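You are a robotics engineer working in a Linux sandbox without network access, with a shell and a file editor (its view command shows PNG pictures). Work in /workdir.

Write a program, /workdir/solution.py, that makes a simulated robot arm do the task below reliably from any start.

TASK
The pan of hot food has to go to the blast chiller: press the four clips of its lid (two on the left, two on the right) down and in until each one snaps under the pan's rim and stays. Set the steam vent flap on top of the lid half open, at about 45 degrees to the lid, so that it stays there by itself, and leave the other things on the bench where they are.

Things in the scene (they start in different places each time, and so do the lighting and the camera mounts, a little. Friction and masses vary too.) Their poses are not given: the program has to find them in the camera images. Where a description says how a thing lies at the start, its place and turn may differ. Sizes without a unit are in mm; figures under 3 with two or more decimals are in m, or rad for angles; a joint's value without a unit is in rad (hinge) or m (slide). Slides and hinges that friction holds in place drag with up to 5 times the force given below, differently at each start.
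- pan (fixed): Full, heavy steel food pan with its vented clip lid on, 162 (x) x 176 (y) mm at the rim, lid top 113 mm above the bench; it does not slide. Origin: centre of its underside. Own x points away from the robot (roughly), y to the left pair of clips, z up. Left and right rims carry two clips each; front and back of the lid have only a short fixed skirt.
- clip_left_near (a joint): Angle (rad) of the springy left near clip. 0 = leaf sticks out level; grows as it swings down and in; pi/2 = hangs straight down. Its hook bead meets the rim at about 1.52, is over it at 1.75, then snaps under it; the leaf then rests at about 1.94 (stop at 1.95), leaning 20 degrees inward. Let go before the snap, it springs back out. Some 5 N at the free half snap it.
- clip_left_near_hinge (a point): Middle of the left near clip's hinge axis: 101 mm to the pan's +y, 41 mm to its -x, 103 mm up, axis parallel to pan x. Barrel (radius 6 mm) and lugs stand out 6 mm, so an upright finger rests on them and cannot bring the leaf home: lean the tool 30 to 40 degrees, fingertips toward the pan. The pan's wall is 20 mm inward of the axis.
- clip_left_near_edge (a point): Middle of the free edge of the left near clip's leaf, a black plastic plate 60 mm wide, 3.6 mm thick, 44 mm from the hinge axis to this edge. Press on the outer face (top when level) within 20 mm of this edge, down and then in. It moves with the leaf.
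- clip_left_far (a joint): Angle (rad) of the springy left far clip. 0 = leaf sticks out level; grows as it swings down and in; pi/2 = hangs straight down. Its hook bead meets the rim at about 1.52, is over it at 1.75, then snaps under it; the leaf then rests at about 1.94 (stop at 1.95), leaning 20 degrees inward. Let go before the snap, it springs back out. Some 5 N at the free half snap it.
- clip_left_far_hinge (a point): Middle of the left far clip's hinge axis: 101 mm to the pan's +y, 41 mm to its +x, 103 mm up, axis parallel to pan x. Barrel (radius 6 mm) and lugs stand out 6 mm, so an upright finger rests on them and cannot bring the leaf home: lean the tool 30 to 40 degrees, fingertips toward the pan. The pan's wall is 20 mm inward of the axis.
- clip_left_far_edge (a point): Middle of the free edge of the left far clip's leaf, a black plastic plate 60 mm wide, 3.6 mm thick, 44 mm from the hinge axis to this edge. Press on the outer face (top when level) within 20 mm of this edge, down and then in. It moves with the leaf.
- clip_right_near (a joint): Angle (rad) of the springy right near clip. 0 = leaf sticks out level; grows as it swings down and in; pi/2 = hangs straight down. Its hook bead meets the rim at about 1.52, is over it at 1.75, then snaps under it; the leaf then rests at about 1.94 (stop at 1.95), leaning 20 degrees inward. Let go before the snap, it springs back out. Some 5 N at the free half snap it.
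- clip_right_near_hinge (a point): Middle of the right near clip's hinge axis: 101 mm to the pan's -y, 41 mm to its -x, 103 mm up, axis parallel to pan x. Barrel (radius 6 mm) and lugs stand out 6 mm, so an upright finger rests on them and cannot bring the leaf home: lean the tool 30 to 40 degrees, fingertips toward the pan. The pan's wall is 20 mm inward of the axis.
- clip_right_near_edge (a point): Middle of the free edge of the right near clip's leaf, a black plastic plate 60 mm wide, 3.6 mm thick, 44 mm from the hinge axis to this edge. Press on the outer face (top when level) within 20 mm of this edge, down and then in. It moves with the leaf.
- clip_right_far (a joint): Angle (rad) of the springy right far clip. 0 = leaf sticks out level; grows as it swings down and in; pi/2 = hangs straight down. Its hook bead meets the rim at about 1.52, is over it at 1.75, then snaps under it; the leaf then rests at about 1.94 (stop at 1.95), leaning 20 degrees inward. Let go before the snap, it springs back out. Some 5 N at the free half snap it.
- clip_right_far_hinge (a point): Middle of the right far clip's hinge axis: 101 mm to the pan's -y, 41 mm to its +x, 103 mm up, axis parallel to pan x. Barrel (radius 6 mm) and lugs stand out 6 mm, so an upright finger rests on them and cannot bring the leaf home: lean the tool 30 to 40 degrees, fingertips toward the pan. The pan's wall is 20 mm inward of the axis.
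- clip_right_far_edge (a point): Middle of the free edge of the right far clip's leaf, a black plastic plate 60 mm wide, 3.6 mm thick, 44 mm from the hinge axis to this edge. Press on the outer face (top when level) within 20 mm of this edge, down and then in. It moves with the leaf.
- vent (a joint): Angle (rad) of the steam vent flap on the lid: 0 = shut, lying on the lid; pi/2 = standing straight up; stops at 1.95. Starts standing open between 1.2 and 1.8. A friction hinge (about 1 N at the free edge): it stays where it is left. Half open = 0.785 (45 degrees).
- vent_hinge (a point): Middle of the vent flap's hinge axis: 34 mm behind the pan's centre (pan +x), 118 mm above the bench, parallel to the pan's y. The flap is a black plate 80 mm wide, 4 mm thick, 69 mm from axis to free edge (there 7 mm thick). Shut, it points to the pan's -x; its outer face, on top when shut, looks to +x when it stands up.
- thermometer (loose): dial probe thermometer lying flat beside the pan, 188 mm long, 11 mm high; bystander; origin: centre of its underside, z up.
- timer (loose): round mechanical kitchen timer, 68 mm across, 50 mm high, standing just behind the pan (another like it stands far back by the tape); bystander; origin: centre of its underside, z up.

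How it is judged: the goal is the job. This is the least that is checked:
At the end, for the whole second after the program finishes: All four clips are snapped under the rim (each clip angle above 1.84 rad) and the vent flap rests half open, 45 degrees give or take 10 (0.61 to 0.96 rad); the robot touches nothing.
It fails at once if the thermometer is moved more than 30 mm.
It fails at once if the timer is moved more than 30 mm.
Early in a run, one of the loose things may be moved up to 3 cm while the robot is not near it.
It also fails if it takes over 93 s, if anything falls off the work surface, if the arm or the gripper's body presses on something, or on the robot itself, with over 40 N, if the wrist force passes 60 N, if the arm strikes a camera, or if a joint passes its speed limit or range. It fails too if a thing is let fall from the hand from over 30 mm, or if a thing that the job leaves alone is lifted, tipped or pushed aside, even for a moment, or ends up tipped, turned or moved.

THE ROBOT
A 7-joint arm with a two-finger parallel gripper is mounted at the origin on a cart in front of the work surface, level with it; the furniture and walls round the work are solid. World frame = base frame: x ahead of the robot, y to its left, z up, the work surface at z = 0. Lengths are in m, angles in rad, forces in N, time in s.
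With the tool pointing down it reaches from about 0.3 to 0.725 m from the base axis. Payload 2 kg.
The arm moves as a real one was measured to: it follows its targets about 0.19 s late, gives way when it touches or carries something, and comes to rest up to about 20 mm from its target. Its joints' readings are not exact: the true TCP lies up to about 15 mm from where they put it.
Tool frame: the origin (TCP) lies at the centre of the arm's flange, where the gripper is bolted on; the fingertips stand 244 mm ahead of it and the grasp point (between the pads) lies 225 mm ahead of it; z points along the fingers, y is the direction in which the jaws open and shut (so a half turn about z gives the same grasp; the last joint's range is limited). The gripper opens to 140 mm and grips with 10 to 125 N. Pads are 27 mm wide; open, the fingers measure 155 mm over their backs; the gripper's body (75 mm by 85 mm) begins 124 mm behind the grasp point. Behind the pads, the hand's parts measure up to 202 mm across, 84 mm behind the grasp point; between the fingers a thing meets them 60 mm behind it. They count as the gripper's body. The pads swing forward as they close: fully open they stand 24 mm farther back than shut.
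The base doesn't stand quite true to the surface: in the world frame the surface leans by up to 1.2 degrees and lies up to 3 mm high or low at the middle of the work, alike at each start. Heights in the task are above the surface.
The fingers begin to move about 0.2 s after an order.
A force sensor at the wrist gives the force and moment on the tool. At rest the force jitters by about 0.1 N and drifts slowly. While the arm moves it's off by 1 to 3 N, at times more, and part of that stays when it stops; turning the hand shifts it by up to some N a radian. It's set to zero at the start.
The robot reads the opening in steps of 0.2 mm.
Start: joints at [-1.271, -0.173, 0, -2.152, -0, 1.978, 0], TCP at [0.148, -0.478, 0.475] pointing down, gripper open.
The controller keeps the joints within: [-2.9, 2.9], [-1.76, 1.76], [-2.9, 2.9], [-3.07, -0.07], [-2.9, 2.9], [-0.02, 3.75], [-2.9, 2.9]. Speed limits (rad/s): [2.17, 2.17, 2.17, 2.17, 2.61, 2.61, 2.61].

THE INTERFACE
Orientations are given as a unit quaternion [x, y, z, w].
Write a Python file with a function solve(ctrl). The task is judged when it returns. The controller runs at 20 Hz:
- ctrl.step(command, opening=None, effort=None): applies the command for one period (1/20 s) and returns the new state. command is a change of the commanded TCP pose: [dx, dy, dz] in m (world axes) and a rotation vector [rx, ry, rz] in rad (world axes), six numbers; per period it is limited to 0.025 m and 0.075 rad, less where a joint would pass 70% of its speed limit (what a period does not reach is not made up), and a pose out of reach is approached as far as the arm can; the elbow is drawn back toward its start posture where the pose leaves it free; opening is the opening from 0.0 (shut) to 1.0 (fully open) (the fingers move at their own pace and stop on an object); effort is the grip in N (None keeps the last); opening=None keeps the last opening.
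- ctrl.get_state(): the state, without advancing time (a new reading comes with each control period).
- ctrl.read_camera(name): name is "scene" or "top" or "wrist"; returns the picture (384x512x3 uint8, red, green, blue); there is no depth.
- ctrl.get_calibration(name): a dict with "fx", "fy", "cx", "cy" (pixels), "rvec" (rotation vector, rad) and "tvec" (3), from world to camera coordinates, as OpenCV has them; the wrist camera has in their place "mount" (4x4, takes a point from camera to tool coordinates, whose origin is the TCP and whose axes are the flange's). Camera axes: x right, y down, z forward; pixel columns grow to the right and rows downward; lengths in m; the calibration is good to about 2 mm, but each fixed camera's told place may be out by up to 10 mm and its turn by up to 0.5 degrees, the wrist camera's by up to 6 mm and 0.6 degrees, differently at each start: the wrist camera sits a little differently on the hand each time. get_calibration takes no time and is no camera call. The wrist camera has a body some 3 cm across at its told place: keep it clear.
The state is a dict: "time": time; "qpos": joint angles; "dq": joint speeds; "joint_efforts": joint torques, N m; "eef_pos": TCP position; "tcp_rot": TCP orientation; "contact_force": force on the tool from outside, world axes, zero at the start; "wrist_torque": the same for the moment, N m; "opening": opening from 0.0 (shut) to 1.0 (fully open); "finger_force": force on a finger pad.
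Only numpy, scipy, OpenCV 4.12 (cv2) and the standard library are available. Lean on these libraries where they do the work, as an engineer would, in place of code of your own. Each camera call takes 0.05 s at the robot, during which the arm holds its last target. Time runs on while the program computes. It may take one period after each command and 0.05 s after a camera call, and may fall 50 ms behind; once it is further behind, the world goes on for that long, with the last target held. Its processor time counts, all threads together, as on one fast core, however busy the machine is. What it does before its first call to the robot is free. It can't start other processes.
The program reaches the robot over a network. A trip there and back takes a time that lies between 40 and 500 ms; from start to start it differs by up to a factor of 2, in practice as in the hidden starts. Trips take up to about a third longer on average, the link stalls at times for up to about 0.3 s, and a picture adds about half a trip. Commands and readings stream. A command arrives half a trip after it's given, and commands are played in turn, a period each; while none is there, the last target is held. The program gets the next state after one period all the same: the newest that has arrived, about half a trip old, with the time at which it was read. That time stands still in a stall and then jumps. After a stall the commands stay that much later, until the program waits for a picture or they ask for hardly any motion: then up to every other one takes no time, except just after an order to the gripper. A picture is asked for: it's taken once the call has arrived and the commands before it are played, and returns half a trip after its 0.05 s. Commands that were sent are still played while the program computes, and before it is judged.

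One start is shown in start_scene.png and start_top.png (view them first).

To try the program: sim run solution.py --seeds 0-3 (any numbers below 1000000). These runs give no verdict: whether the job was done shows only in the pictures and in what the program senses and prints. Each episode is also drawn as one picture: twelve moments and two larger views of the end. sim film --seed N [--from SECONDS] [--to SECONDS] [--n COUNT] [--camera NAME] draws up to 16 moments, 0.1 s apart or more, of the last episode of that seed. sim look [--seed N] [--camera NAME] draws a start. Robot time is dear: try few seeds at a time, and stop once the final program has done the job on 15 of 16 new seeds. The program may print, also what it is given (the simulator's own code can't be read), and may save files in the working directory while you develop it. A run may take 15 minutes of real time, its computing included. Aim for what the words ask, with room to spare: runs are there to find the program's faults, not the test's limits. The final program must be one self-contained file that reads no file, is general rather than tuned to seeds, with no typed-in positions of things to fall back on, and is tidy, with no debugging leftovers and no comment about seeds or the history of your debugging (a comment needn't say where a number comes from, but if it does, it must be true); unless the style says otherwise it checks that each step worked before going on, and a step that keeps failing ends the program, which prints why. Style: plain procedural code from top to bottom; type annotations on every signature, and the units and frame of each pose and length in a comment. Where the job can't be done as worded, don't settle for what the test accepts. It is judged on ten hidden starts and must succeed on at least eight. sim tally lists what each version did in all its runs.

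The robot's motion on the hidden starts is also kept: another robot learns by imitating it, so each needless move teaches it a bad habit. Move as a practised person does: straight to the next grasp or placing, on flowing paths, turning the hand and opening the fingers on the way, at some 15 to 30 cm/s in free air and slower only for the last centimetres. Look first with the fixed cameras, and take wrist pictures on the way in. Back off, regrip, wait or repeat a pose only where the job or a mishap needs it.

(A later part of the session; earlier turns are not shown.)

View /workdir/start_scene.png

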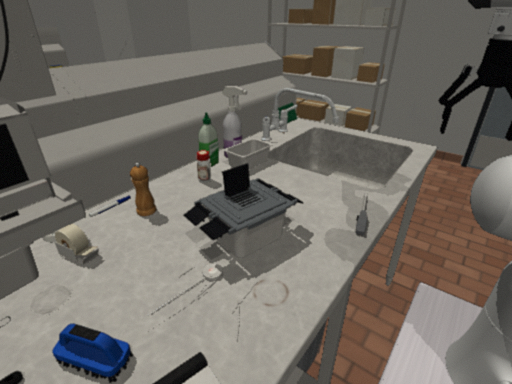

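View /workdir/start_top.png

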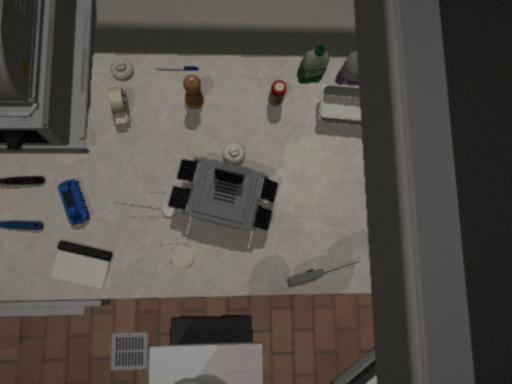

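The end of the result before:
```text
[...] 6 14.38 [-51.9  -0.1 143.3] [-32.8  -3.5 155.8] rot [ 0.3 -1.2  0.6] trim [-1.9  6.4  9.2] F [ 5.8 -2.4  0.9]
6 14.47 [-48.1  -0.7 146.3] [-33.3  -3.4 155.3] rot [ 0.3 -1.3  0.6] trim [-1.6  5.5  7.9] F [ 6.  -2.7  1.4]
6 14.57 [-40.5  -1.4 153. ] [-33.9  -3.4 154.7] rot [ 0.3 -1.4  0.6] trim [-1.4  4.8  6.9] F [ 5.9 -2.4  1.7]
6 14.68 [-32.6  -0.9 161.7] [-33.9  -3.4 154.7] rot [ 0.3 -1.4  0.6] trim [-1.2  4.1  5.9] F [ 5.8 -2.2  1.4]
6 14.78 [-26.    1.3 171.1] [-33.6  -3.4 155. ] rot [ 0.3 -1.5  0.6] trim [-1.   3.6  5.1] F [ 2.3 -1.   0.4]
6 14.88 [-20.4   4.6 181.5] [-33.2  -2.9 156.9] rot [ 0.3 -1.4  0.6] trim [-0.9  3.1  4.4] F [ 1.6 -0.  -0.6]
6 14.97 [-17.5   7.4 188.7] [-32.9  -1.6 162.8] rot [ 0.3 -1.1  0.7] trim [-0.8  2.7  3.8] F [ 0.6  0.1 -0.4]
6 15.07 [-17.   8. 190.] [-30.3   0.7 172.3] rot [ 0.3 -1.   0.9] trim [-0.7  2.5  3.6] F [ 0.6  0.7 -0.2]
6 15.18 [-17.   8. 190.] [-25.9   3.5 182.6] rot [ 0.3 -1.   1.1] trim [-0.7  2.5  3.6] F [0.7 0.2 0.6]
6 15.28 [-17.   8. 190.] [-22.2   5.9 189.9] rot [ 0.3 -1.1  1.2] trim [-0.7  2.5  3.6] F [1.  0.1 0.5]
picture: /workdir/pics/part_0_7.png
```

```bash
cd /workdir; sim film --seed 5 --from 7.8 --to 11.1 --n 12 --camera wrist; python3 - <<'E'
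from an import *
L=load(-2)
for x in L['log'][::3]:
    if x[0] in(3,4):print(round(x[1]['time'],2),round(x[1]['opening'],3),round(x[1]['finger_force'],1),x[1]['wrist_torque'].round(2).tolist())
E
```

View /workdir/pics/part_0_7.png

```text
picture: /workdir/pics/part_1_5.png
6.79 0.5 0.0 [-0.18, -0.06, -0.03]
6.94 0.5 0.0 [-0.15, -0.07, -0.03]
7.09 0.5 0.0 [-0.23, -0.04, -0.03]
7.24 0.5 0.0 [-0.2, -0.05, -0.03]
7.39 0.5 0.0 [0.01, -0.14, -0.03]
7.54 0.5 0.0 [0.13, -0.2, -0.02]
7.69 0.5 0.0 [0.07, -0.21, -0.03]
7.84 0.5 0.7 [-0.22, -0.45, -0.04]
7.99 0.5 0.8 [0.33, -0.82, 0.03]
8.14 0.5 1.4 [0.57, -1.13, 0.08]
8.29 0.5 2.0 [0.77, -1.54, 0.13]
8.44 0.5 2.4 [0.9, -1.81, 0.17]
8.59 0.5 2.8 [0.92, -1.87, 0.19]
8.74 0.5 3.1 [0.94, -1.86, 0.19]
8.89 0.5 3.5 [0.94, -1.87, 0.19]
9.04 0.5 4.0 [0.95, -1.9, 0.2]
9.19 0.5 4.5 [0.95, -1.98, 0.21]
9.34 0.5 5.0 [0.93, -2.02, 0.21]
9.49 0.5 5.5 [0.89, -2.06, 0.22]
9.64 0.5 6.0 [0.87, -2.12, 0.22]
9.79 0.5 6.5 [0.85, -2.17, 0.24]
9.94 0.5 7.0 [0.81, -2.23, 0.22]
10.09 0.5 6.6 [0.79, -2.32, 0.24]
10.24 0.5 4.9 [1.12, -1.55, 0.24]
10.39 0.5 2.2 [0.57, -1.89, 0.2]
10.54 0.5 0.9 [0.25, -0.82, 0.06]
10.69 0.5 0.0 [0.13, -0.01, -0.01]
10.84 0.5 0.0 [0.12, -0.06, -0.0]
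10.99 0.5 0.0 [0.14, -0.15, 0.0]
```

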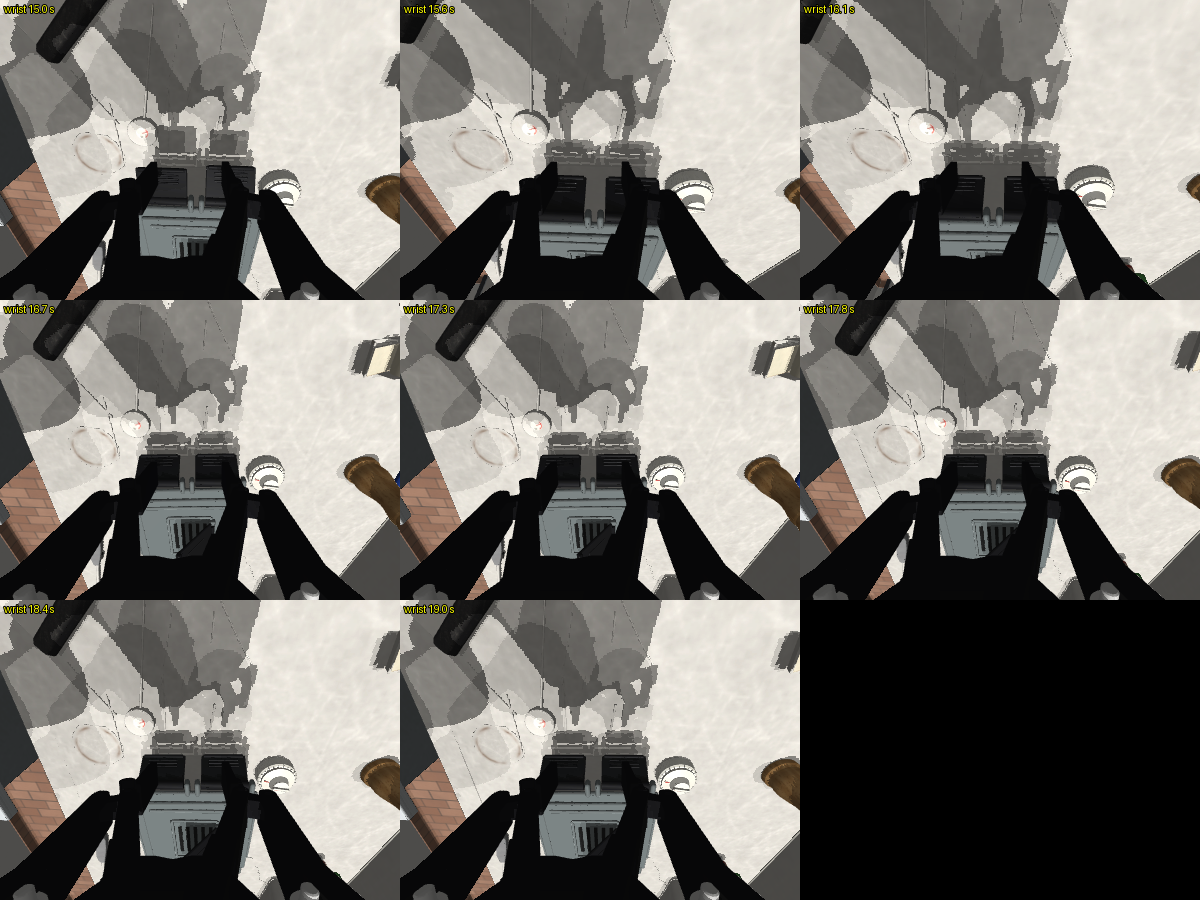

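View /workdir/pics/part_1_5.png

```bash
cd /workdir; sim film --seed 5 --from 8.2 --to 11.0 --n 4 --camera scene
```

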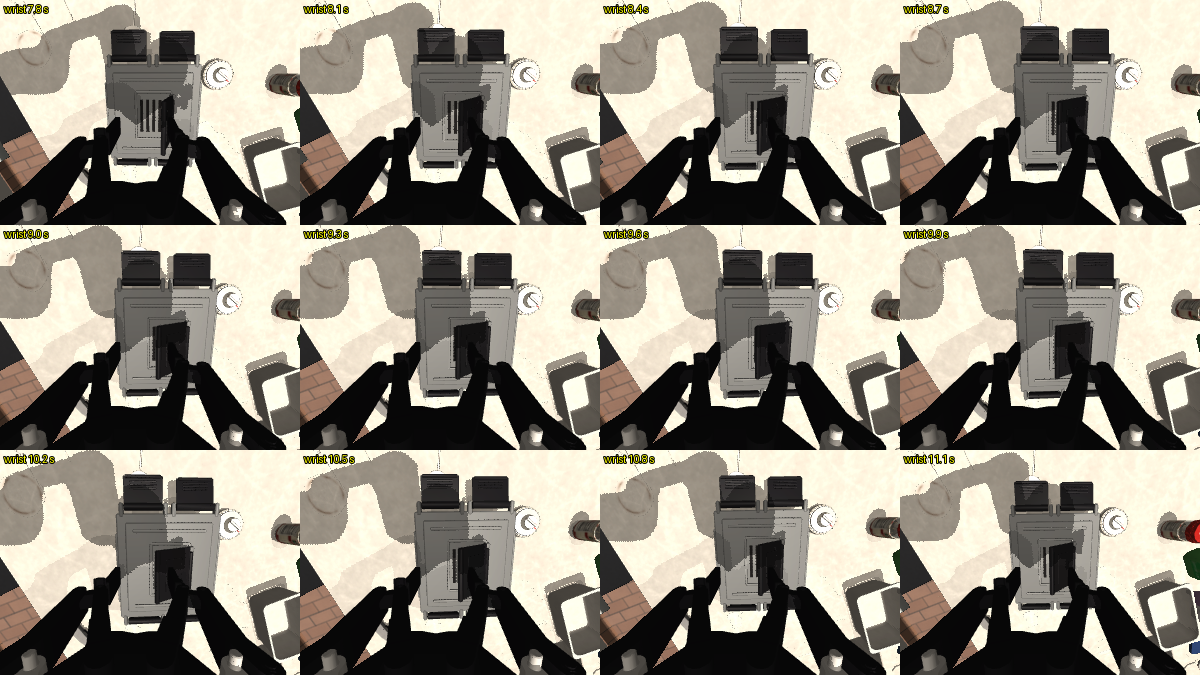

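```text
picture: /workdir/pics/part_2_5.png
```

View /workdir/pics/part_2_5.png

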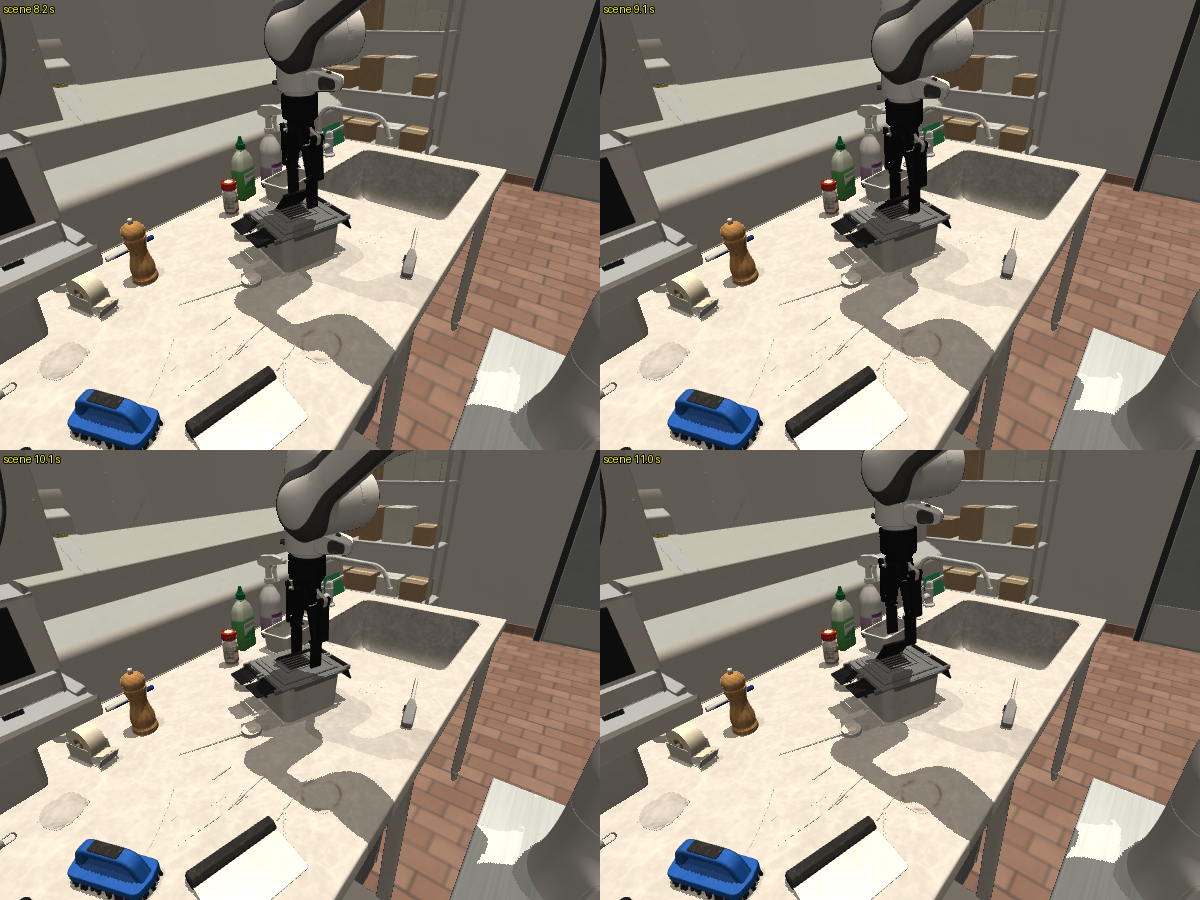

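```bash
cd /workdir; cat dev.py > exp.py; cat >> exp.py <<'E'
def _solve(ctrl):
    job=survey(ctrl)
    move(ctrl,job,[(vent_pose(.06,-.055,.205,.08),.25)]);_look(ctrl,job);_L.pop('sh')
    f0=ctrl.get_state()['contact_force'];pan=job['pan'].copy();job['settled'][:4]=True
    def meas(tag):
        for _ in range(6): ctrl.step(np.zeros(6))
        im=ctrl.read_camera('wrist');s=ctrl.get_state();T=tool_in_world(s)
        pt,j,sh=_fit(im,job['lens'],np.linalg.inv(T)@pan,job['joints'],job['settled'],20);job['joints'][4]=j[4]
        _L['looks'].append((im,s,pan,j,T@pt,j,job['lens']))
        x,_,z=transform(np.linalg.inv(pt)@TIP_IN_TOOL,(0,-HALF_GAP,0))-(VENT_X,0,VENT_Z);r=np.hypot(x,z)
        F=(s['contact_force']-f0)@pan[:3,:3];a=j[4]
        print(tag,'flap %.1f tip %.1f r %.1f share %.2f'%(np.degrees(a),np.degrees(np.arctan2(z,-x)-.002/r),r*1000,sh),'Fn %.1f Fr %.1f'%(F[0]*np.sin(a)+F[2]*np.cos(a),-F[0]*np.cos(a)+F[2]*np.sin(a)))
    def go(a,c,r=.056):
        x,z=on_flap(np.radians(a),r,c);return (vent_pose(x,0,z),.08)
    move(ctrl,job,[go(np.degrees(job['joints'][4]),.015,.06),go(60,0)]);meas('60')
    for a,c in((50,-.01),(45,-.02),(40,-.03),(30,-.04),(20,-.05)):
        move(ctrl,job,[go(a,c)]);meas('push')
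    for a,c in((25,-.025),(30,-.005),(40,.005),(55,.01)):
        move(ctrl,job,[go(a,c)]);meas('back')
    move(ctrl,job,[ABOVE_VENT]);meas('free')
    for _ in range(20): ctrl.step(np.zeros(6))
    meas('later')
E
sim run exp.py --seeds 5,0
```

```text
seed 5: ran (18.81 s, 0.87 s of it while the program computed)
  peaks (forces smoothed over 0.04 s; joint_speed as a share of its limit): {'wrist_N': 23.4, 'joint_speed': 0.28}
  printed:
    60 flap 65.2 tip 64.3 r 47.4 share 0.95 Fn 1.8 Fr -0.9
    push flap 50.7 tip 50.0 r 47.8 share 0.96 Fn 3.9 Fr -0.3
    push flap 43.6 tip 43.2 r 47.9 share 0.95 Fn 6.1 Fr 0.5
    push flap 38.0 tip 37.0 r 47.5 share 0.94 Fn 9.4 Fr 1.9
    push flap 29.8 tip 29.6 r 48.1 share 0.93 Fn 15.2 Fr 5.6
    push flap 19.4 tip 19.6 r 48.1 share 0.91 Fn 21.3 Fr 8.1
    back flap 29.5 tip 29.3 r 47.9 share 0.92 Fn 11.6 Fr 5.2
    back flap 40.2 tip 39.3 r 47.6 share 0.94 Fn 4.6 Fr -1.2
    back flap 46.8 tip 45.9 r 53.1 share 0.96 Fn 1.7 Fr -0.8
    back flap 50.7 tip 60.7 r 54.0 share 0.94 Fn -0.3 Fr -0.0
    free flap 50.9 tip 73.8 r 71.0 share 0.96 Fn -0.2 Fr -0.2
    later flap 51.3 tip 73.5 r 68.8 share 0.96 Fn -0.1 Fr 0.2
    end 17.05
    r_1799215819036
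seed 0: ran (18.29 s, 0.9 s of it while the program computed)
  peaks (forces smoothed over 0.04 s; joint_speed as a share of its limit): {'wrist_N': 26.61, 'joint_speed': 0.31}
  printed:
    60 flap 79.7 tip 78.7 r 47.1 share 0.97 Fn 6.3 Fr -3.4
    push flap 63.7 tip 63.0 r 47.2 share 0.95 Fn 6.8 Fr -2.3
    push flap 54.1 tip 53.8 r 47.4 share 0.94 Fn 7.9 Fr -0.6
    push flap 45.9 tip 45.8 r 47.3 share 0.94 Fn 10.6 Fr 1.1
    push flap 37.3 tip 37.4 r 47.0 share 0.93 Fn 15.4 Fr 6.9
    push flap 26.9 tip 27.4 r 46.9 share 0.92 Fn 22.7 Fr 12.8
    back flap 27.0 tip 27.6 r 47.3 share 0.90 Fn 9.7 Fr 0.8
    back flap 34.3 tip 34.8 r 50.7 share 0.92 Fn 3.1 Fr -2.6
    back flap 39.6 tip 41.0 r 56.5 share 0.94 Fn 0.4 Fr -0.6
    back flap 40.2 tip 61.1 r 56.2 share 0.94 Fn -0.1 Fr 0.2
    free flap 40.3 tip 73.8 r 71.2 share 0.94 Fn -0.2 Fr -0.6
    later flap 40.3 tip 73.4 r 70.7 share 0.94 Fn -0.0 Fr -0.3
    end 16.55
    r_1799215817478
seed 0 drawn, picture: /workdir/pics/film_26_0.png
seed 5 drawn, picture: /workdir/pics/film_26_5.png
2 run
```

```bash
cd /workdir; python3 - <<'E'
from an import *
for k in range(3,11):
    L=load(k);segs=sorted({x[0] for x in L['log']})
    for g,side in((1,-1),(segs[-2],1)):
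        r=[x for x in L['log'] if x[0]==g];f0=r[0][1]['contact_force']
        d=np.array([CLIP_Y-(side*transform(np.linalg.inv(x[4])@tool_in_world(x[1])@TIP_IN_TOOL,box([side*PAD_HALF_WIDTH],span(HALF_GAP),[0]))[:,1]).max() for x in r])*1000
        F=np.array([side*((x[1]['contact_force']-f0)@x[4][:3,:3])[1] for x in r]);i=np.argmax(F>6);j=np.argmax(np.diff(d)*(np.arange(len(d)-1)>i))
        z=transform(np.linalg.inv(r[-1][4])@tool_in_world(r[-1][1])@TIP_IN_TOOL,(side*PAD_HALF_WIDTH,0,0))*1000
        print(k,side,'touch %.1f presnap %.1f F %.1f end %.1f F %.1f'%(d[i],d[j-1],F[i:j+1].max(),d[-1],F[-1]),z)
E
sed -n '/^# ------.* sensing/,$p' solution.py
```

```text
3 -1 touch -1.4 presnap 4.0 F 14.9 end 15.9 F 19.0 [ -2.1 -84.2  67.1]
3 1 touch 0.6 presnap 4.6 F 19.3 end 14.1 F 22.5 [-2.5 86.2 65.6]
4 -1 touch -0.7 presnap 5.1 F 15.8 end 17.8 F 12.5 [ -0.2 -83.   66.5]
4 1 touch -7.0 presnap -0.6 F 17.3 end 9.8 F 21.0 [ 0.3 90.6 68.1]
5 -1 touch -1.8 presnap 4.0 F 15.9 end 16.5 F 20.7 [  4.5 -84.2  67. ]
5 1 touch -4.9 presnap 1.7 F 15.2 end 12.4 F 19.9 [ 0.6 88.  65.8]
6 -1 touch -2.0 presnap 5.0 F 17.1 end 17.1 F 28.2 [  1.6 -83.7  66.7]
6 1 touch -1.5 presnap 3.7 F 16.5 end 15.6 F 18.4 [ 3.7 84.8 63.5]
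7 -1 touch -2.5 presnap 2.5 F 15.8 end 14.9 F 13.4 [ -0.7 -85.4  67.4]
7 1 touch -3.4 presnap 2.3 F 17.4 end 12.1 F 27.1 [-0.9 88.5 67.6]
8 -1 touch -3.4 presnap 3.3 F 15.5 end 15.4 F 19.8 [  2.6 -85.5  67.5]
8 1 touch -4.4 presnap 1.5 F 15.3 end 12.9 F 17.2 [-0.5 87.6 66.7]
9 -1 touch -2.7 presnap 3.4 F 15.0 end 15.8 F 14.1 [  1.7 -84.9  67.6]
9 1 touch -2.7 presnap 2.0 F 17.2 end 13.6 F 17.1 [ 2.7 86.9 64. ]
10 -1 touch -1.5 presnap 4.3 F 15.7 end 15.3 F 27.2 [ -2.1 -84.6  65.5]
10 1 touch -6.0 presnap -0.6 F 16.9 end 10.0 F 28.0 [-2.  90.6 68.9]
# ---------------------------------------------------------------- sensing

def tool_in_world(state: dict) -> np.ndarray:
    """The tool's pose as the robot reads it."""
    return make_pose(Rotation.from_quat(state["tcp_rot"]), state["eef_pos"])


def survey(ctrl: Any) -> dict:
    """Look round from the start pose and return what the steps of the job share.

    lens: the wrist camera's calibration; pan: pan_in_world; joints: the pan's joint
    angles (rad); reach: how far off `pan` may be in a wrist picture (pixels);
    aim: the tip_in_world last asked for; trim: what is added to the aim so
    that the arm gets there (m and rad, world axes); target: the commanded tool_in_world.
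    """
    start = tool_in_world(ctrl.get_state())
    for _ in range(ATTEMPTS):
        pan, score = find_pan(ctrl.read_camera("top"), ctrl.get_calibration("top"))
        if score > 0.5:
            break
    else:
        raise StepFailed("the top camera does not show the pan")
    lens = ctrl.get_calibration("wrist")
    mount, share = fit_mount(ctrl.read_camera("wrist"), lens)
    if share > MIN_FIT:  # otherwise the told mount has to do
        lens = {**lens, "mount": mount}
    return {"lens": lens, "pan": pan, "joints": np.array([CLIP_LOOSE] * 4 + [VENT_UPRIGHT]),
            "settled": np.zeros(5, bool), "reach": 48,
            "aim": start @ TIP_IN_TOOL, "trim": np.zeros(6), "target": start}


def look(ctrl: Any, job: dict, worked: Optional[dict[int, float]] = None) -> None:
    """Update the pan's pose and joint angles from a wrist picture.

    `worked` gives the angles (rad) that the last stroke should have left its joints at.
    """
    guesses = [job["joints"]]
    if worked:
        guesses.insert(0, np.array([worked.get(i, angle) for i, angle in enumerate(job["joints"])]))
    for _ in range(SETTLE_PERIODS):
        ctrl.step(np.zeros(6))
    for _ in range(ATTEMPTS + 1):
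        picture = ctrl.read_camera("wrist")
        state = ctrl.get_state()
        if np.abs(state["dq"]).max() > STILL:
            continue
        tool = tool_in_world(state)
        fits = []
        for guess in guesses:
            fits.append(fit_pan(picture, job["lens"], np.linalg.inv(tool) @ job["pan"], guess,
                                job["settled"], job["reach"]))
            if fits[-1][2] > GOOD_FIT:
                break
        pan_in_tool, joints, share = max(fits, key=lambda fit: fit[2])
        if share > MIN_FIT:
            job.update(pan=tool @ pan_in_tool, joints=joints, reach=20)
            return
    raise StepFailed("the wrist picture does not match the pan")


# ---------------------------------------------------------------- motion

def plan_path(job: dict, waypoints: list[Waypoint]) -> tuple[PchipInterpolator, np.ndarray, np.ndarray]:
    """A smooth path from the present aim through the waypoints, from rest to rest.

    Returns the `difference` from that aim (world axes) as a function of the distance
    gone (m), a fine grid of such distances, and the speed (m/s) at each.
    """
    knots = np.array([np.zeros(6)] + [difference(job["pan"] @ pose, job["aim"]) for pose, _ in waypoints])
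    chords = np.linalg.norm(np.diff(knots, axis=0) * np.repeat([1, TURN_LENGTH], 3), axis=1)
    gone = np.r_[0, np.cumsum(chords + 1e-6)]
    grid = np.linspace(0, gone[-1], 300)
    limits = [speed for _, speed in waypoints]
    speeds = np.interp(grid, gone, limits[:1] + limits)
    speeds = np.minimum(speeds, np.sqrt(2 * np.minimum(ACCELERATION * grid, BRAKING * (gone[-1] - grid))) + 0.01)
    return PchipInterpolator(gone, knots), grid, speeds


def move(ctrl: Any, job: dict, waypoints: list[Waypoint], pace: Optional[Pace] = None) -> None:
    """Take the tip through the waypoints.

    `pace` makes it a working stroke, which ends when the pace is zero or the hand is blocked.
    Until it meets resistance, the tip is steered back wherever it strays from the path.
    """
    curve, grid, speeds = plan_path(job, waypoints)
    track, origin = curve(grid), job["aim"]
    state = ctrl.get_state()
    unloaded = state["contact_force"]
    gone, stale = 0.0, 0  # m along the path; periods without a new reading
    while gone < grid[-1]:
        speed = np.interp(gone, grid, speeds)
        if pace is None:
            job["trim"] *= 0.93
        else:
            tip = tool_in_world(state) @ TIP_IN_TOOL
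            force = (state["contact_force"] - unloaded) @ job["pan"][:3, :3]
            speed = min(speed, pace(np.linalg.inv(job["pan"]) @ tip, force))
            if speed <= 0 or np.linalg.norm(force) > MAX_FORCE:
                return
            if stale > 1:
                speed = 0.0  # the link has stalled: do not push on blindly
            elif np.linalg.norm(force) < TOUCH_FORCE:
                # The nearest point of the path is the reference, as the arm always runs late.
                errors = track[grid <= gone] - difference(tip, origin)
                error = errors[np.argmin(np.linalg.norm(errors[:, :3], axis=1))]
                job["trim"] = np.clip(job["trim"] + TRIM_GAIN * PERIOD * error, *span(np.repeat([0.025, 0.1], 3)))
        gone = min(gone + speed * PERIOD, grid[-1])
        job["aim"] = displaced(origin, curve(gone))
        target = displaced(job["aim"], job["trim"]) @ np.linalg.inv(TIP_IN_TOOL)
        last_time = state["time"]
        state = ctrl.step(difference(target, job["target"]), opening=OPENING)
        stale = 0 if state["time"] > last_time else stale + 1
        job["target"] = target


# ---------------------------------------------------------------- clips

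def clip_pose(side: int, out: float, up: float, lean: float) -> np.ndarray:
    """tip_in_pan with the fingertips' inner corners `out` and `up` (m) of a pair's hinge axis.

    The fingers lean toward the pan by `lean` (rad).
    """
    turn = Rotation.from_euler("x", -side * lean) * POINTING_DOWN
    corner = np.array([0, side * (CLIP_Y + out), CLIP_Z + up])
    return make_pose(turn, corner - turn.apply([side * PAD_HALF_WIDTH, 0, 0]))


def above_clips(side: int) -> Waypoint:
    """Where the wrist camera looks at a pair of clips and the stroke begins."""
    return clip_pose(side, 0.033, 0.042, 0.33), FREE_SPEED


def press_clips(ctrl: Any, job: dict, side: int) -> None:
    """Swing a pair of leaves down about their hinges, then push them in until they are home."""
    # The lean grows as the leaves swing in, which keeps the wrist within reach.
    path = [(clip_pose(side, CLIP_RADIUS * np.cos(angle), -CLIP_RADIUS * np.sin(angle), lean), speed)
            for angle, lean, speed in ((-0.1, 0.36, 0.14), (0.4, 0.39, NEAR_SPEED), (0.8, 0.43, NEAR_SPEED),
                                       (1.2, 0.48, NEAR_SPEED), (1.57, 0.53, PRESS_SPEED))]
    # The arm gives way under load, so the path runs on well past the leaves' stop.
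    path += [(clip_pose(side, out, -CLIP_RADIUS, 0.57), PRESS_SPEED) for out in (-0.015, -0.130)]

    def pace(tip_in_pan: np.ndarray, force: np.ndarray) -> float:
        """Stop once the leaves stand firm beyond the snap."""
        depth = CLIP_Y - side * transform(tip_in_pan, (side * PAD_HALF_WIDTH, 0, 0))[1]  # m inward of the axis
        enough = np.interp(depth, (0.005, 0.011), (SNAP_FORCE, HOME_FORCE))
        return 0.0 if side * force[1] > enough else FREE_SPEED

    move(ctrl, job, path, pace)


def shut_pair(ctrl: Any, job: dict, side: int, way_on: list[Waypoint]) -> None:
    """From `above_clips`, snap a pair shut, leave along `way_on` and check it from there."""
    way_out = [(clip_pose(side, -0.008, -0.033, 0.52), 0.15), (clip_pose(side, 0.014, -0.018, 0.42), 0.15),
               (clip_pose(side, 0.028, 0.014, 0.33), 0.18)]
    for attempt in range(ATTEMPTS):
        if attempt:
            move(ctrl, job, way_on[-2::-1] + [above_clips(side)])
            look(ctrl, job)
        press_clips(ctrl, job, side)
        move(ctrl, job, way_out + way_on)
        look(ctrl, job, dict.fromkeys(PAIR[side], CLIP_SNAPPED))
        if np.all(job["joints"][PAIR[side]] > CLIP_CAUGHT):
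            job["settled"][PAIR[side]] = True
            return
    raise StepFailed(f"the {'left' if side == LEFT else 'right'} clips do not stay shut")


# ---------------------------------------------------------------- vent

def vent_pose(x: float, y: float, z: float, lean: float = 0.0) -> np.ndarray:
    """tip_in_pan with the inner edge of the far fingertip at x, y, z (m, pan frame).

    The fingers lean toward the pan's +y by `lean` (rad).
    """
    return make_pose(Rotation.from_euler("x", lean) * POINTING_DOWN, (x - HALF_GAP, y, z))


ABOVE_VENT = (vent_pose(0.018, 0.008, 0.190), 0.18)  # clear of the half open flap, and looking at it


def on_flap(angle: float, radius: float, clearance: float) -> tuple[float, float]:
    """x and z (m, pan frame) of a point `clearance` off the flap's outer face, `radius` from its axis."""
    out = FLAP_HALF_THICK + clearance
    return (VENT_X - radius * np.cos(angle) + out * np.sin(angle),
            VENT_Z + radius * np.sin(angle) + out * np.cos(angle))


def way_to_vent(angle: float) -> list[Waypoint]:
    """From the right clips to just beside the flap, which stands at `angle` (rad)."""
    x, _ = on_flap(angle, FLAP_LENGTH, 0.020)
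    return [(vent_pose((x + HALF_GAP) / 2, -0.110, 0.170, 0.2), 0.2),
            (vent_pose(x, -0.055, 0.195, 0.08), 0.2)]


def closing_speed(to_go: float, force: np.ndarray) -> float:
    """Speed (m/s) for a finger that has `to_go` (m) left; it stops short, as the arm runs on.

    Under load (N) much of the commanded motion only strains the arm, so it may be quicker.
    """
    if to_go < 0.0035:
        return 0.0
    return max(1.8 * to_go - 0.008, np.interp(np.linalg.norm(force), (3, 8), (0.015, 0.028)))


def push_flap(ctrl: Any, job: dict) -> None:
    """With the flap between the fingers, lead it down its arc with the far one."""
    start = job["joints"][VENT]
    x, z = on_flap(start, VENT_RADIUS + 0.004, 0.015)
    path = [(vent_pose(x, -0.015, z), 0.14)]
    arc = [(angle, 0.0) for angle in np.linspace(start, VENT_GOAL, 4)[1:]]
    # The arm gives way under load, so the path runs on square to the half open flap.
    for angle, clearance in arc + [(VENT_GOAL, -0.015), (VENT_GOAL, -0.045)]:
        x, z = on_flap(angle, VENT_RADIUS, clearance)
        path.append((vent_pose(x, 0, z), NEAR_SPEED))

    def pace(tip_in_pan: np.ndarray, force: np.ndarray) -> float:
        """Close in on the plane of the half open flap's outer face."""
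        x, _, z = transform(tip_in_pan, (0, -HALF_GAP, 0)) - (VENT_X, 0, VENT_Z)
        return closing_speed(x * np.sin(VENT_GOAL) + z * np.cos(VENT_GOAL) - FLAP_HALF_THICK, force)

    x, z = on_flap(VENT_GOAL, VENT_RADIUS, 0.012)
    move(ctrl, job, path, pace)
    move(ctrl, job, [(vent_pose(x, 0, z), 0.12), ABOVE_VENT])


def raise_flap(ctrl: Any, job: dict) -> None:
    """Bring a flap that went too far back up, with the near pad against its free edge."""
    (x, z), (goal_x, goal_z) = (np.subtract(on_flap(angle, FLAP_LENGTH, -FLAP_HALF_THICK), (LIP_RADIUS, 0))
                                for angle in (job["joints"][VENT], VENT_GOAL))  # the front of the lip
    path = [(vent_pose(x + 2 * HALF_GAP - 0.018, 0, z - 0.018), NEAR_SPEED),
            (vent_pose(goal_x + 2 * HALF_GAP, 0, goal_z - 0.012), NEAR_SPEED),
            (vent_pose(goal_x + 2 * HALF_GAP + 0.030, 0, goal_z + 0.015), NEAR_SPEED)]

    def pace(tip_in_pan: np.ndarray, force: np.ndarray) -> float:
        """Close in on the x of the half open flap's edge."""
        return closing_speed(goal_x - transform(tip_in_pan, (0, HALF_GAP, 0))[0], force)

    move(ctrl, job, path, pace)
    move(ctrl, job, [(vent_pose(goal_x + 2 * HALF_GAP - 0.015, 0, goal_z - 0.010), NEAR_SPEED), ABOVE_VENT])


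def set_vent(ctrl: Any, job: dict) -> None:
    """From the end of `way_to_vent`, set the flap half open and check it from just above."""
    for _ in range(ATTEMPTS + 1):
        if job["joints"][VENT] > VENT_GOAL:
            push_flap(ctrl, job)
        else:
            raise_flap(ctrl, job)
        look(ctrl, job, {VENT: VENT_GOAL})
        if abs(job["joints"][VENT] - VENT_GOAL) < VENT_TOLERANCE:
            job["settled"][VENT] = True
            return
    raise StepFailed(f"the vent flap stays at {np.degrees(job['joints'][VENT]):.0f} degrees")


# ---------------------------------------------------------------- the job

def solve(ctrl: Any) -> None:
    """Right clips, vent flap, left clips."""
    try:
        job = survey(ctrl)
        move(ctrl, job, [above_clips(RIGHT)])
        look(ctrl, job)
        shut_pair(ctrl, job, RIGHT, way_to_vent(job["joints"][VENT]))
        set_vent(ctrl, job)
        vent = job["joints"][VENT]
        move(ctrl, job, [(vent_pose(0.028, 0.075, 0.185, -0.15), FREE_SPEED), above_clips(LEFT)])
        look(ctrl, job)
        shut_pair(ctrl, job, LEFT, [above_clips(LEFT)])
        print(f"Done: the four clips are shut and the vent flap is at {np.degrees(vent):.0f} degrees.")
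    except StepFailed as failure:
        print(f"Stopped: {failure}.")
```

```bash
cd /workdir; python3 - <<'E'
s=open('hook.py').read()
s=s.replace("_move(ctrl,job,*a)","return _move(ctrl,job,*a)").replace("+1;return","+1\n    return");open('hook.py','w').write(s)
from ed import ed
ed(
("""CLIP_CAUGHT = 1.3  # a released clip that stays beyond this is under the rim
VENT_UPRIGHT, VENT_GOAL, VENT_TOLERANCE = 1.5, 0.785, 0.105
""","""CLIP_CAUGHT = 1.7  # a released clip that stays beyond this is under the rim
VENT_UPRIGHT, VENT_GOAL, VENT_TOLERANCE = 1.5, 0.785, 0.09
VENT_SPRINGY = 0.98  # below this the flap pushes back, and a loose hinge lets it rise again
"""),
("TOUCH_FORCE, HOME_FORCE, SNAP_FORCE, MAX_FORCE = 4.5, 12.0, 27.0, 34.0  # N",
 "SNAP_TRAVEL = 0.0105  # m the fingers go on after the beads meet the rim, once the clips snap\nTOUCH_FORCE, BEAD_FORCE, HOME_FORCE, MAX_FORCE = 4.5, 6.0, 10.0, 32.0  # N"),
("JOINT_PARTS = ([0], [1], [2], [3], [15, 16, 17])  # the parts that each joint moves","JOINT_PARTS = ([0, 4], [1, 5], [2, 6], [3, 7], [15, 16, 17])  # the parts that turn with each joint"),
("""; the expected one if it is hidden.\"\"\"
    clip = np.r_[np.linspace(0.0, 0.7, 25), CLIP_SNAPPED]  # a free clip is either out or snapped
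    trials = np.column_stack([clip] * 4 + [np.linspace(0.3, 1.95, len(clip))])
""",""", if clearly better than the expected.\"\"\"
    clip = np.r_[np.linspace(0.0, 1.55, 25), CLIP_SNAPPED]  # a clip cannot rest with its bead on the rim
    trials = np.vstack([expected, np.column_stack([clip] * 4 + [np.linspace(0.3, 1.95, len(clip))])])
"""),
("np.where(np.max(scores, axis=0) > 2, best, expected)","np.where(np.max(scores, axis=0) - scores[0] > 3, best, expected)"),
('''    def draw(shift: np.ndarray) -> Parts:
        """The hand with the camera shifted (m, tool frame)."""
        return [project(transform(tool_in_camera, part - shift), lens) for part in parts]
''','''    def draw(change: np.ndarray) -> Parts:
        """The hand with the camera shifted and turned (m and rad, tool axes)."""
        tool_in_camera = np.linalg.inv(displaced(lens["mount"], change))
        return [project(transform(tool_in_camera, part), lens) for part in parts]
'''),
("""    tool_in_camera = np.linalg.inv(lens["mount"])
    parts = hand_parts""","    parts = hand_parts"),
("""shift, share = align(log_grey(picture), draw, shades, np.zeros(3), np.full(3, 0.005), (14, 8, 3, 2))
    return make_pose(Rotation.identity(), shift) @ lens["mount"], share""","""change, share = align(log_grey(picture), draw, shades, np.zeros(6), np.full(6, 0.004), (14, 8, 3, 2))
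    return displaced(lens["mount"], change), share"""),
('''"""camera_in_tool that puts the fully open fingertips where the wrist picture shows them."""''','''"""camera_in_tool that puts the fully open fingertips where the picture shows them, and the share that fits."""'''),
("""    lens: the wrist camera's calibration; pan: pan_in_world; joints: the pan's joint
    angles (rad); reach: how far off `pan` may be in a wrist picture (pixels);
    aim: the tip_in_world last asked for; trim: what is added to the aim so
    that the arm gets there (m and rad, world axes); target: the commanded tool_in_world.
""","""    lens: the wrist camera's calibration
    pan: pan_in_world
    joints: the pan's joint angles (rad)
    settled: which of those joints are done with
    reach: how far off `pan` may be in a wrist picture (pixels)
    aim: the tip_in_world last asked for
    trim: what is added to the aim so that the arm gets there (m and rad, world axes)
    target: the commanded tool_in_world
"""),
("""pace: Optional[Pace] = None) -> None:
    \"\"\"Take the tip through the waypoints.""","""pace: Optional[Pace] = None) -> np.ndarray:
    \"\"\"Take the tip through the waypoints, and return tip_in_world as last read."""),
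("> MAX_FORCE:\n                return\n","> MAX_FORCE:\n                break\n"),
("""        job["target"] = target
""","""        job["target"] = target
    return tool_in_world(state) @ TIP_IN_TOOL
"""),
('''side: int) -> None:
    """Swing a pair of leaves down about their hinges, then push them in until they are home."""''','''side: int) -> bool:
    """Swing a pair of leaves down about their hinges and push them home; True if the snap was felt."""'''),
('''
    def pace(tip_in_pan: np.ndarray, force: np.ndarray) -> float:
        """Stop once the leaves stand firm beyond the snap."""
        depth = CLIP_Y - side * transform(tip_in_pan, (side * PAD_HALF_WIDTH, 0, 0))[1]  # m inward of the axis
        enough = np.interp(depth, (0.005, 0.011), (SNAP_FORCE, HOME_FORCE))
        return 0.0 if side * force[1] > enough else FREE_SPEED

    move(ctrl, job, path, pace)
''','''    corners = box((side * PAD_HALF_WIDTH,), span(HALF_GAP), (0,))  # m, tip frame
    bead_depth, snapped = None, False

    def pace(tip_in_pan: np.ndarray, force: np.ndarray) -> float:
        """Stop once the leaves have resisted, given way and stand firm again."""
        nonlocal bead_depth, snapped
        depth = CLIP_Y - np.max(side * transform(tip_in_pan, corners)[:, 1])  # m inward of the hinge axis
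        resistance = side * force[1]
        if bead_depth is None and resistance > BEAD_FORCE and depth > -0.012:
            bead_depth = depth
        snapped = bead_depth is not None and depth - bead_depth > SNAP_TRAVEL
        return 0.0 if snapped and resistance > HOME_FORCE else FREE_SPEED

    move(ctrl, job, path, pace)
    return snapped
'''),
("""        press_clips(ctrl, job, side)
""","""        felt = press_clips(ctrl, job, side)
"""),
("""        if np.all(job["joints"][PAIR[side]] > CLIP_CAUGHT):""","""        # From above, a leaf that merely hangs down hides like a snapped one, so both senses must agree.
        if felt and np.all(job["joints"][PAIR[side]] > CLIP_CAUGHT):"""),
('''def push_flap(ctrl: Any, job: dict) -> None:
    """With the flap between the fingers, lead it down its arc with the far one."""''','''def short_of_half_open(tip_in_pan: np.ndarray) -> float:
    """How far (m) the far fingertip is from the outer face of a half open flap."""
    x, _, z = transform(tip_in_pan, (0, -HALF_GAP, 0)) - (VENT_X, 0, VENT_Z)
    return x * np.sin(VENT_GOAL) + z * np.cos(VENT_GOAL) - FLAP_HALF_THICK


def push_flap(ctrl: Any, job: dict) -> np.ndarray:
    """Straddle the flap and lead it down its arc with the far finger; returns the last tip_in_world on it."""'''),
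("    path = [(vent_pose(x, -0.015, z), 0.14)]","    y = (np.linalg.inv(job[\"pan\"]) @ job[\"aim\"])[1, 3]\n    path = [(vent_pose(x, 0.3 * y, z), 0.14)]"),
("""        x, _, z = transform(tip_in_pan, (0, -HALF_GAP, 0)) - (VENT_X, 0, VENT_Z)
        return closing_speed(x * np.sin(VENT_GOAL) + z * np.cos(VENT_GOAL) - FLAP_HALF_THICK, force)

    x, z = on_flap(VENT_GOAL, VENT_RADIUS, 0.012)
    move(ctrl, job, path, pace)
    move(ctrl, job, [(vent_pose(x, 0, z), 0.12), ABOVE_VENT])
""","""        return closing_speed(short_of_half_open(tip_in_pan), force)

    reached = move(ctrl, job, path, pace)
    x, z = on_flap(VENT_GOAL, VENT_RADIUS, 0.012)
    move(ctrl, job, [(vent_pose(x, 0, z), 0.12), ABOVE_VENT])
    return reached
"""),
('''def set_vent(ctrl: Any, job: dict) -> None:
    """From the end of `way_to_vent`, set the flap half open and check it from just above."""
    for _ in range(ATTEMPTS + 1):
        if job["joints"][VENT] > VENT_GOAL:
            push_flap(ctrl, job)
        else:
            raise_flap(ctrl, job)
        look(ctrl, job, {VENT: VENT_GOAL})
        if abs(job["joints"][VENT] - VENT_GOAL) < VENT_TOLERANCE:
            job["settled"][VENT] = True
            return
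    raise StepFailed(f"the vent flap stays at {np.degrees(job['joints'][VENT]):.0f} degrees")
''','''def set_vent(ctrl: Any, job: dict) -> float:
    """From the end of `way_to_vent`, set the flap half open; returns the angle (rad) it is seen to keep."""
    angle = job["joints"][VENT]
    for _ in range(ATTEMPTS):
        reached = None
        if angle > VENT_GOAL:
            reached = push_flap(ctrl, job)
        else:
            raise_flap(ctrl, job)
        look(ctrl, job, {VENT: VENT_GOAL})
        angle = job["joints"][VENT]
        if abs(angle - VENT_GOAL) < VENT_TOLERANCE:
            break
        pushed_home = reached is not None and short_of_half_open(np.linalg.inv(job["pan"]) @ reached) < 0.006
        if pushed_home and VENT_GOAL < angle < VENT_SPRINGY:
            print(f"The vent flap was pushed to half open but springs back to {np.degrees(angle):.0f} degrees: "
                  "its hinge is too loose to hold it lower.")
            break
    else:
        raise StepFailed(f"the vent flap stays at {np.degrees(angle):.0f} degrees")
    job["settled"][VENT] = True
    return angle
'''),
("""        set_vent(ctrl, job)
        vent = job["joints"][VENT]
""","""        vent = set_vent(ctrl, job)
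"""),
)
from an import *
for k in range(11):
    L=load(k);m,s=fit_mount(L['ev'][1][1],L['wrist_c']);d=difference(m,L['wrist_c']['mount']);print(round(s,2),d[:3]*1000,np.degrees(d[3:]))
E
sed -i 's/if len(ls)!=5: continue/if len(ls)!=5 or k>10: continue/' st.py; OMP_NUM_THREADS=1 python3 st.py 4
cat dev.py > fault.py; cat >> fault.py <<'E'
_pc=press_clips;_n={}
def press_clips(ctrl,job,side):
    global MAX_FORCE
    if side not in _n: MAX_FORCE=7.
    _n[side]=1
    r=_pc(ctrl,job,side);MAX_FORCE=32.;print('felt',r);return r
_pf=push_flap
def push_flap(ctrl,job):
    global VENT_GOAL
    if 'v' not in _n: _n['v']=1;VENT_GOAL=.5
    r=_pf(ctrl,job);VENT_GOAL=.785;return r
E
sim run fault.py --seeds 3
```

```text
0.99 [-0.9  2.   3.5] [-0.  -0.1  0.2]
0.99 [-0.9  2.   3.5] [-0.  -0.1  0.2]
0.99 [-0.2  0.3  1.8] [-0.  -0.   0.1]
0.99 [-0.2  0.3  1.8] [-0.  -0.   0.1]
0.96 [-2.8 -3.7  0. ] [-0. -0.  0.]
1.0 [ 0.6  0.3 -5.5] [-0.   0.   0.3]
0.97 [-3.6  1.7  0.8] [-0.  -0.   0.2]
1.0 [-1.9  0.9 -0.7] [-0.1 -0.   0.4]
0.97 [-2.5  1.5 -3. ] [-0.1 -0.  -0.1]
0.97 [-3.3  1.2 -1.2] [-1.3 -0.  -0.1]
0.99 [-0.1  2.3  1.1] [-0.1 -0.  -0.1]
4 1 [-0.57 -0.05 -4.66] [0.15 0.21 1.94 1.03 1.55] 0.95
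1 180
0 [ 0.11  0.13 -0.49 -1.93  0.98] [0.23 0.26 0.83 5.17 0.01]
1 [-0.02 -0.02 -0.21  0.82  0.93] [0.1  0.09 0.77 1.59 0.01]
2 [ 0.02 -0.04  0.01  0.56  0.95] [0.02 0.07 0.15 0.89 0.02]
3 [-0.    0.09 -0.29  0.31  0.98] [0.03 0.46 0.41 0.51 0.02]
4 [-0.    0.15 -0.21 -0.15  0.96] [0.04 0.62 0.42 0.36 0.02]
seed 3: ran (24.42 s, 0.52 s of it while the program computed)
  peaks (forces smoothed over 0.04 s; joint_speed as a share of its limit): {'wrist_N': 37.46, 'joint_speed': 0.46}
  printed:
    t3.6 shift [4.0, -4.0, 3.0] [0.3, 0.3, 0.14, -0.04, 1.65] share [0.96] dq 0.06
    felt False
    t7.7 shift [-2.0, -2.0, 3.0] [-0.03, 0.19, 1.94, 1.42, 1.64] share [0.95] dq 0.04
    t9.2 shift [-7.0, -4.0, 2.0] [-0.03, 0.19, 1.09, 1.09, 1.98] share [0.73] dq 0.06
    felt True
    t14.6 shift [7.0, 5.0, -4.0] [-0.0, 0.21, 1.1, 1.53, 1.63] share [0.94] dq 0.04
    t16.5 shift [0.0, 5.0, -0.0] [-0.0, 0.21, 1.52, 1.54, 1.57] share [0.85] dq 0.00
    felt False
    t22.6 shift [0.0, -6.0, 1.0] [-0.02, 0.2, 1.94, 1.43, 1.65] share [0.94] dq 0.03
    Stopped: the right clips do not stay shut.
    end 22.5667
    r_1799215958694
seed 3 drawn, picture: /workdir/pics/film_27_3.png
1 run
```

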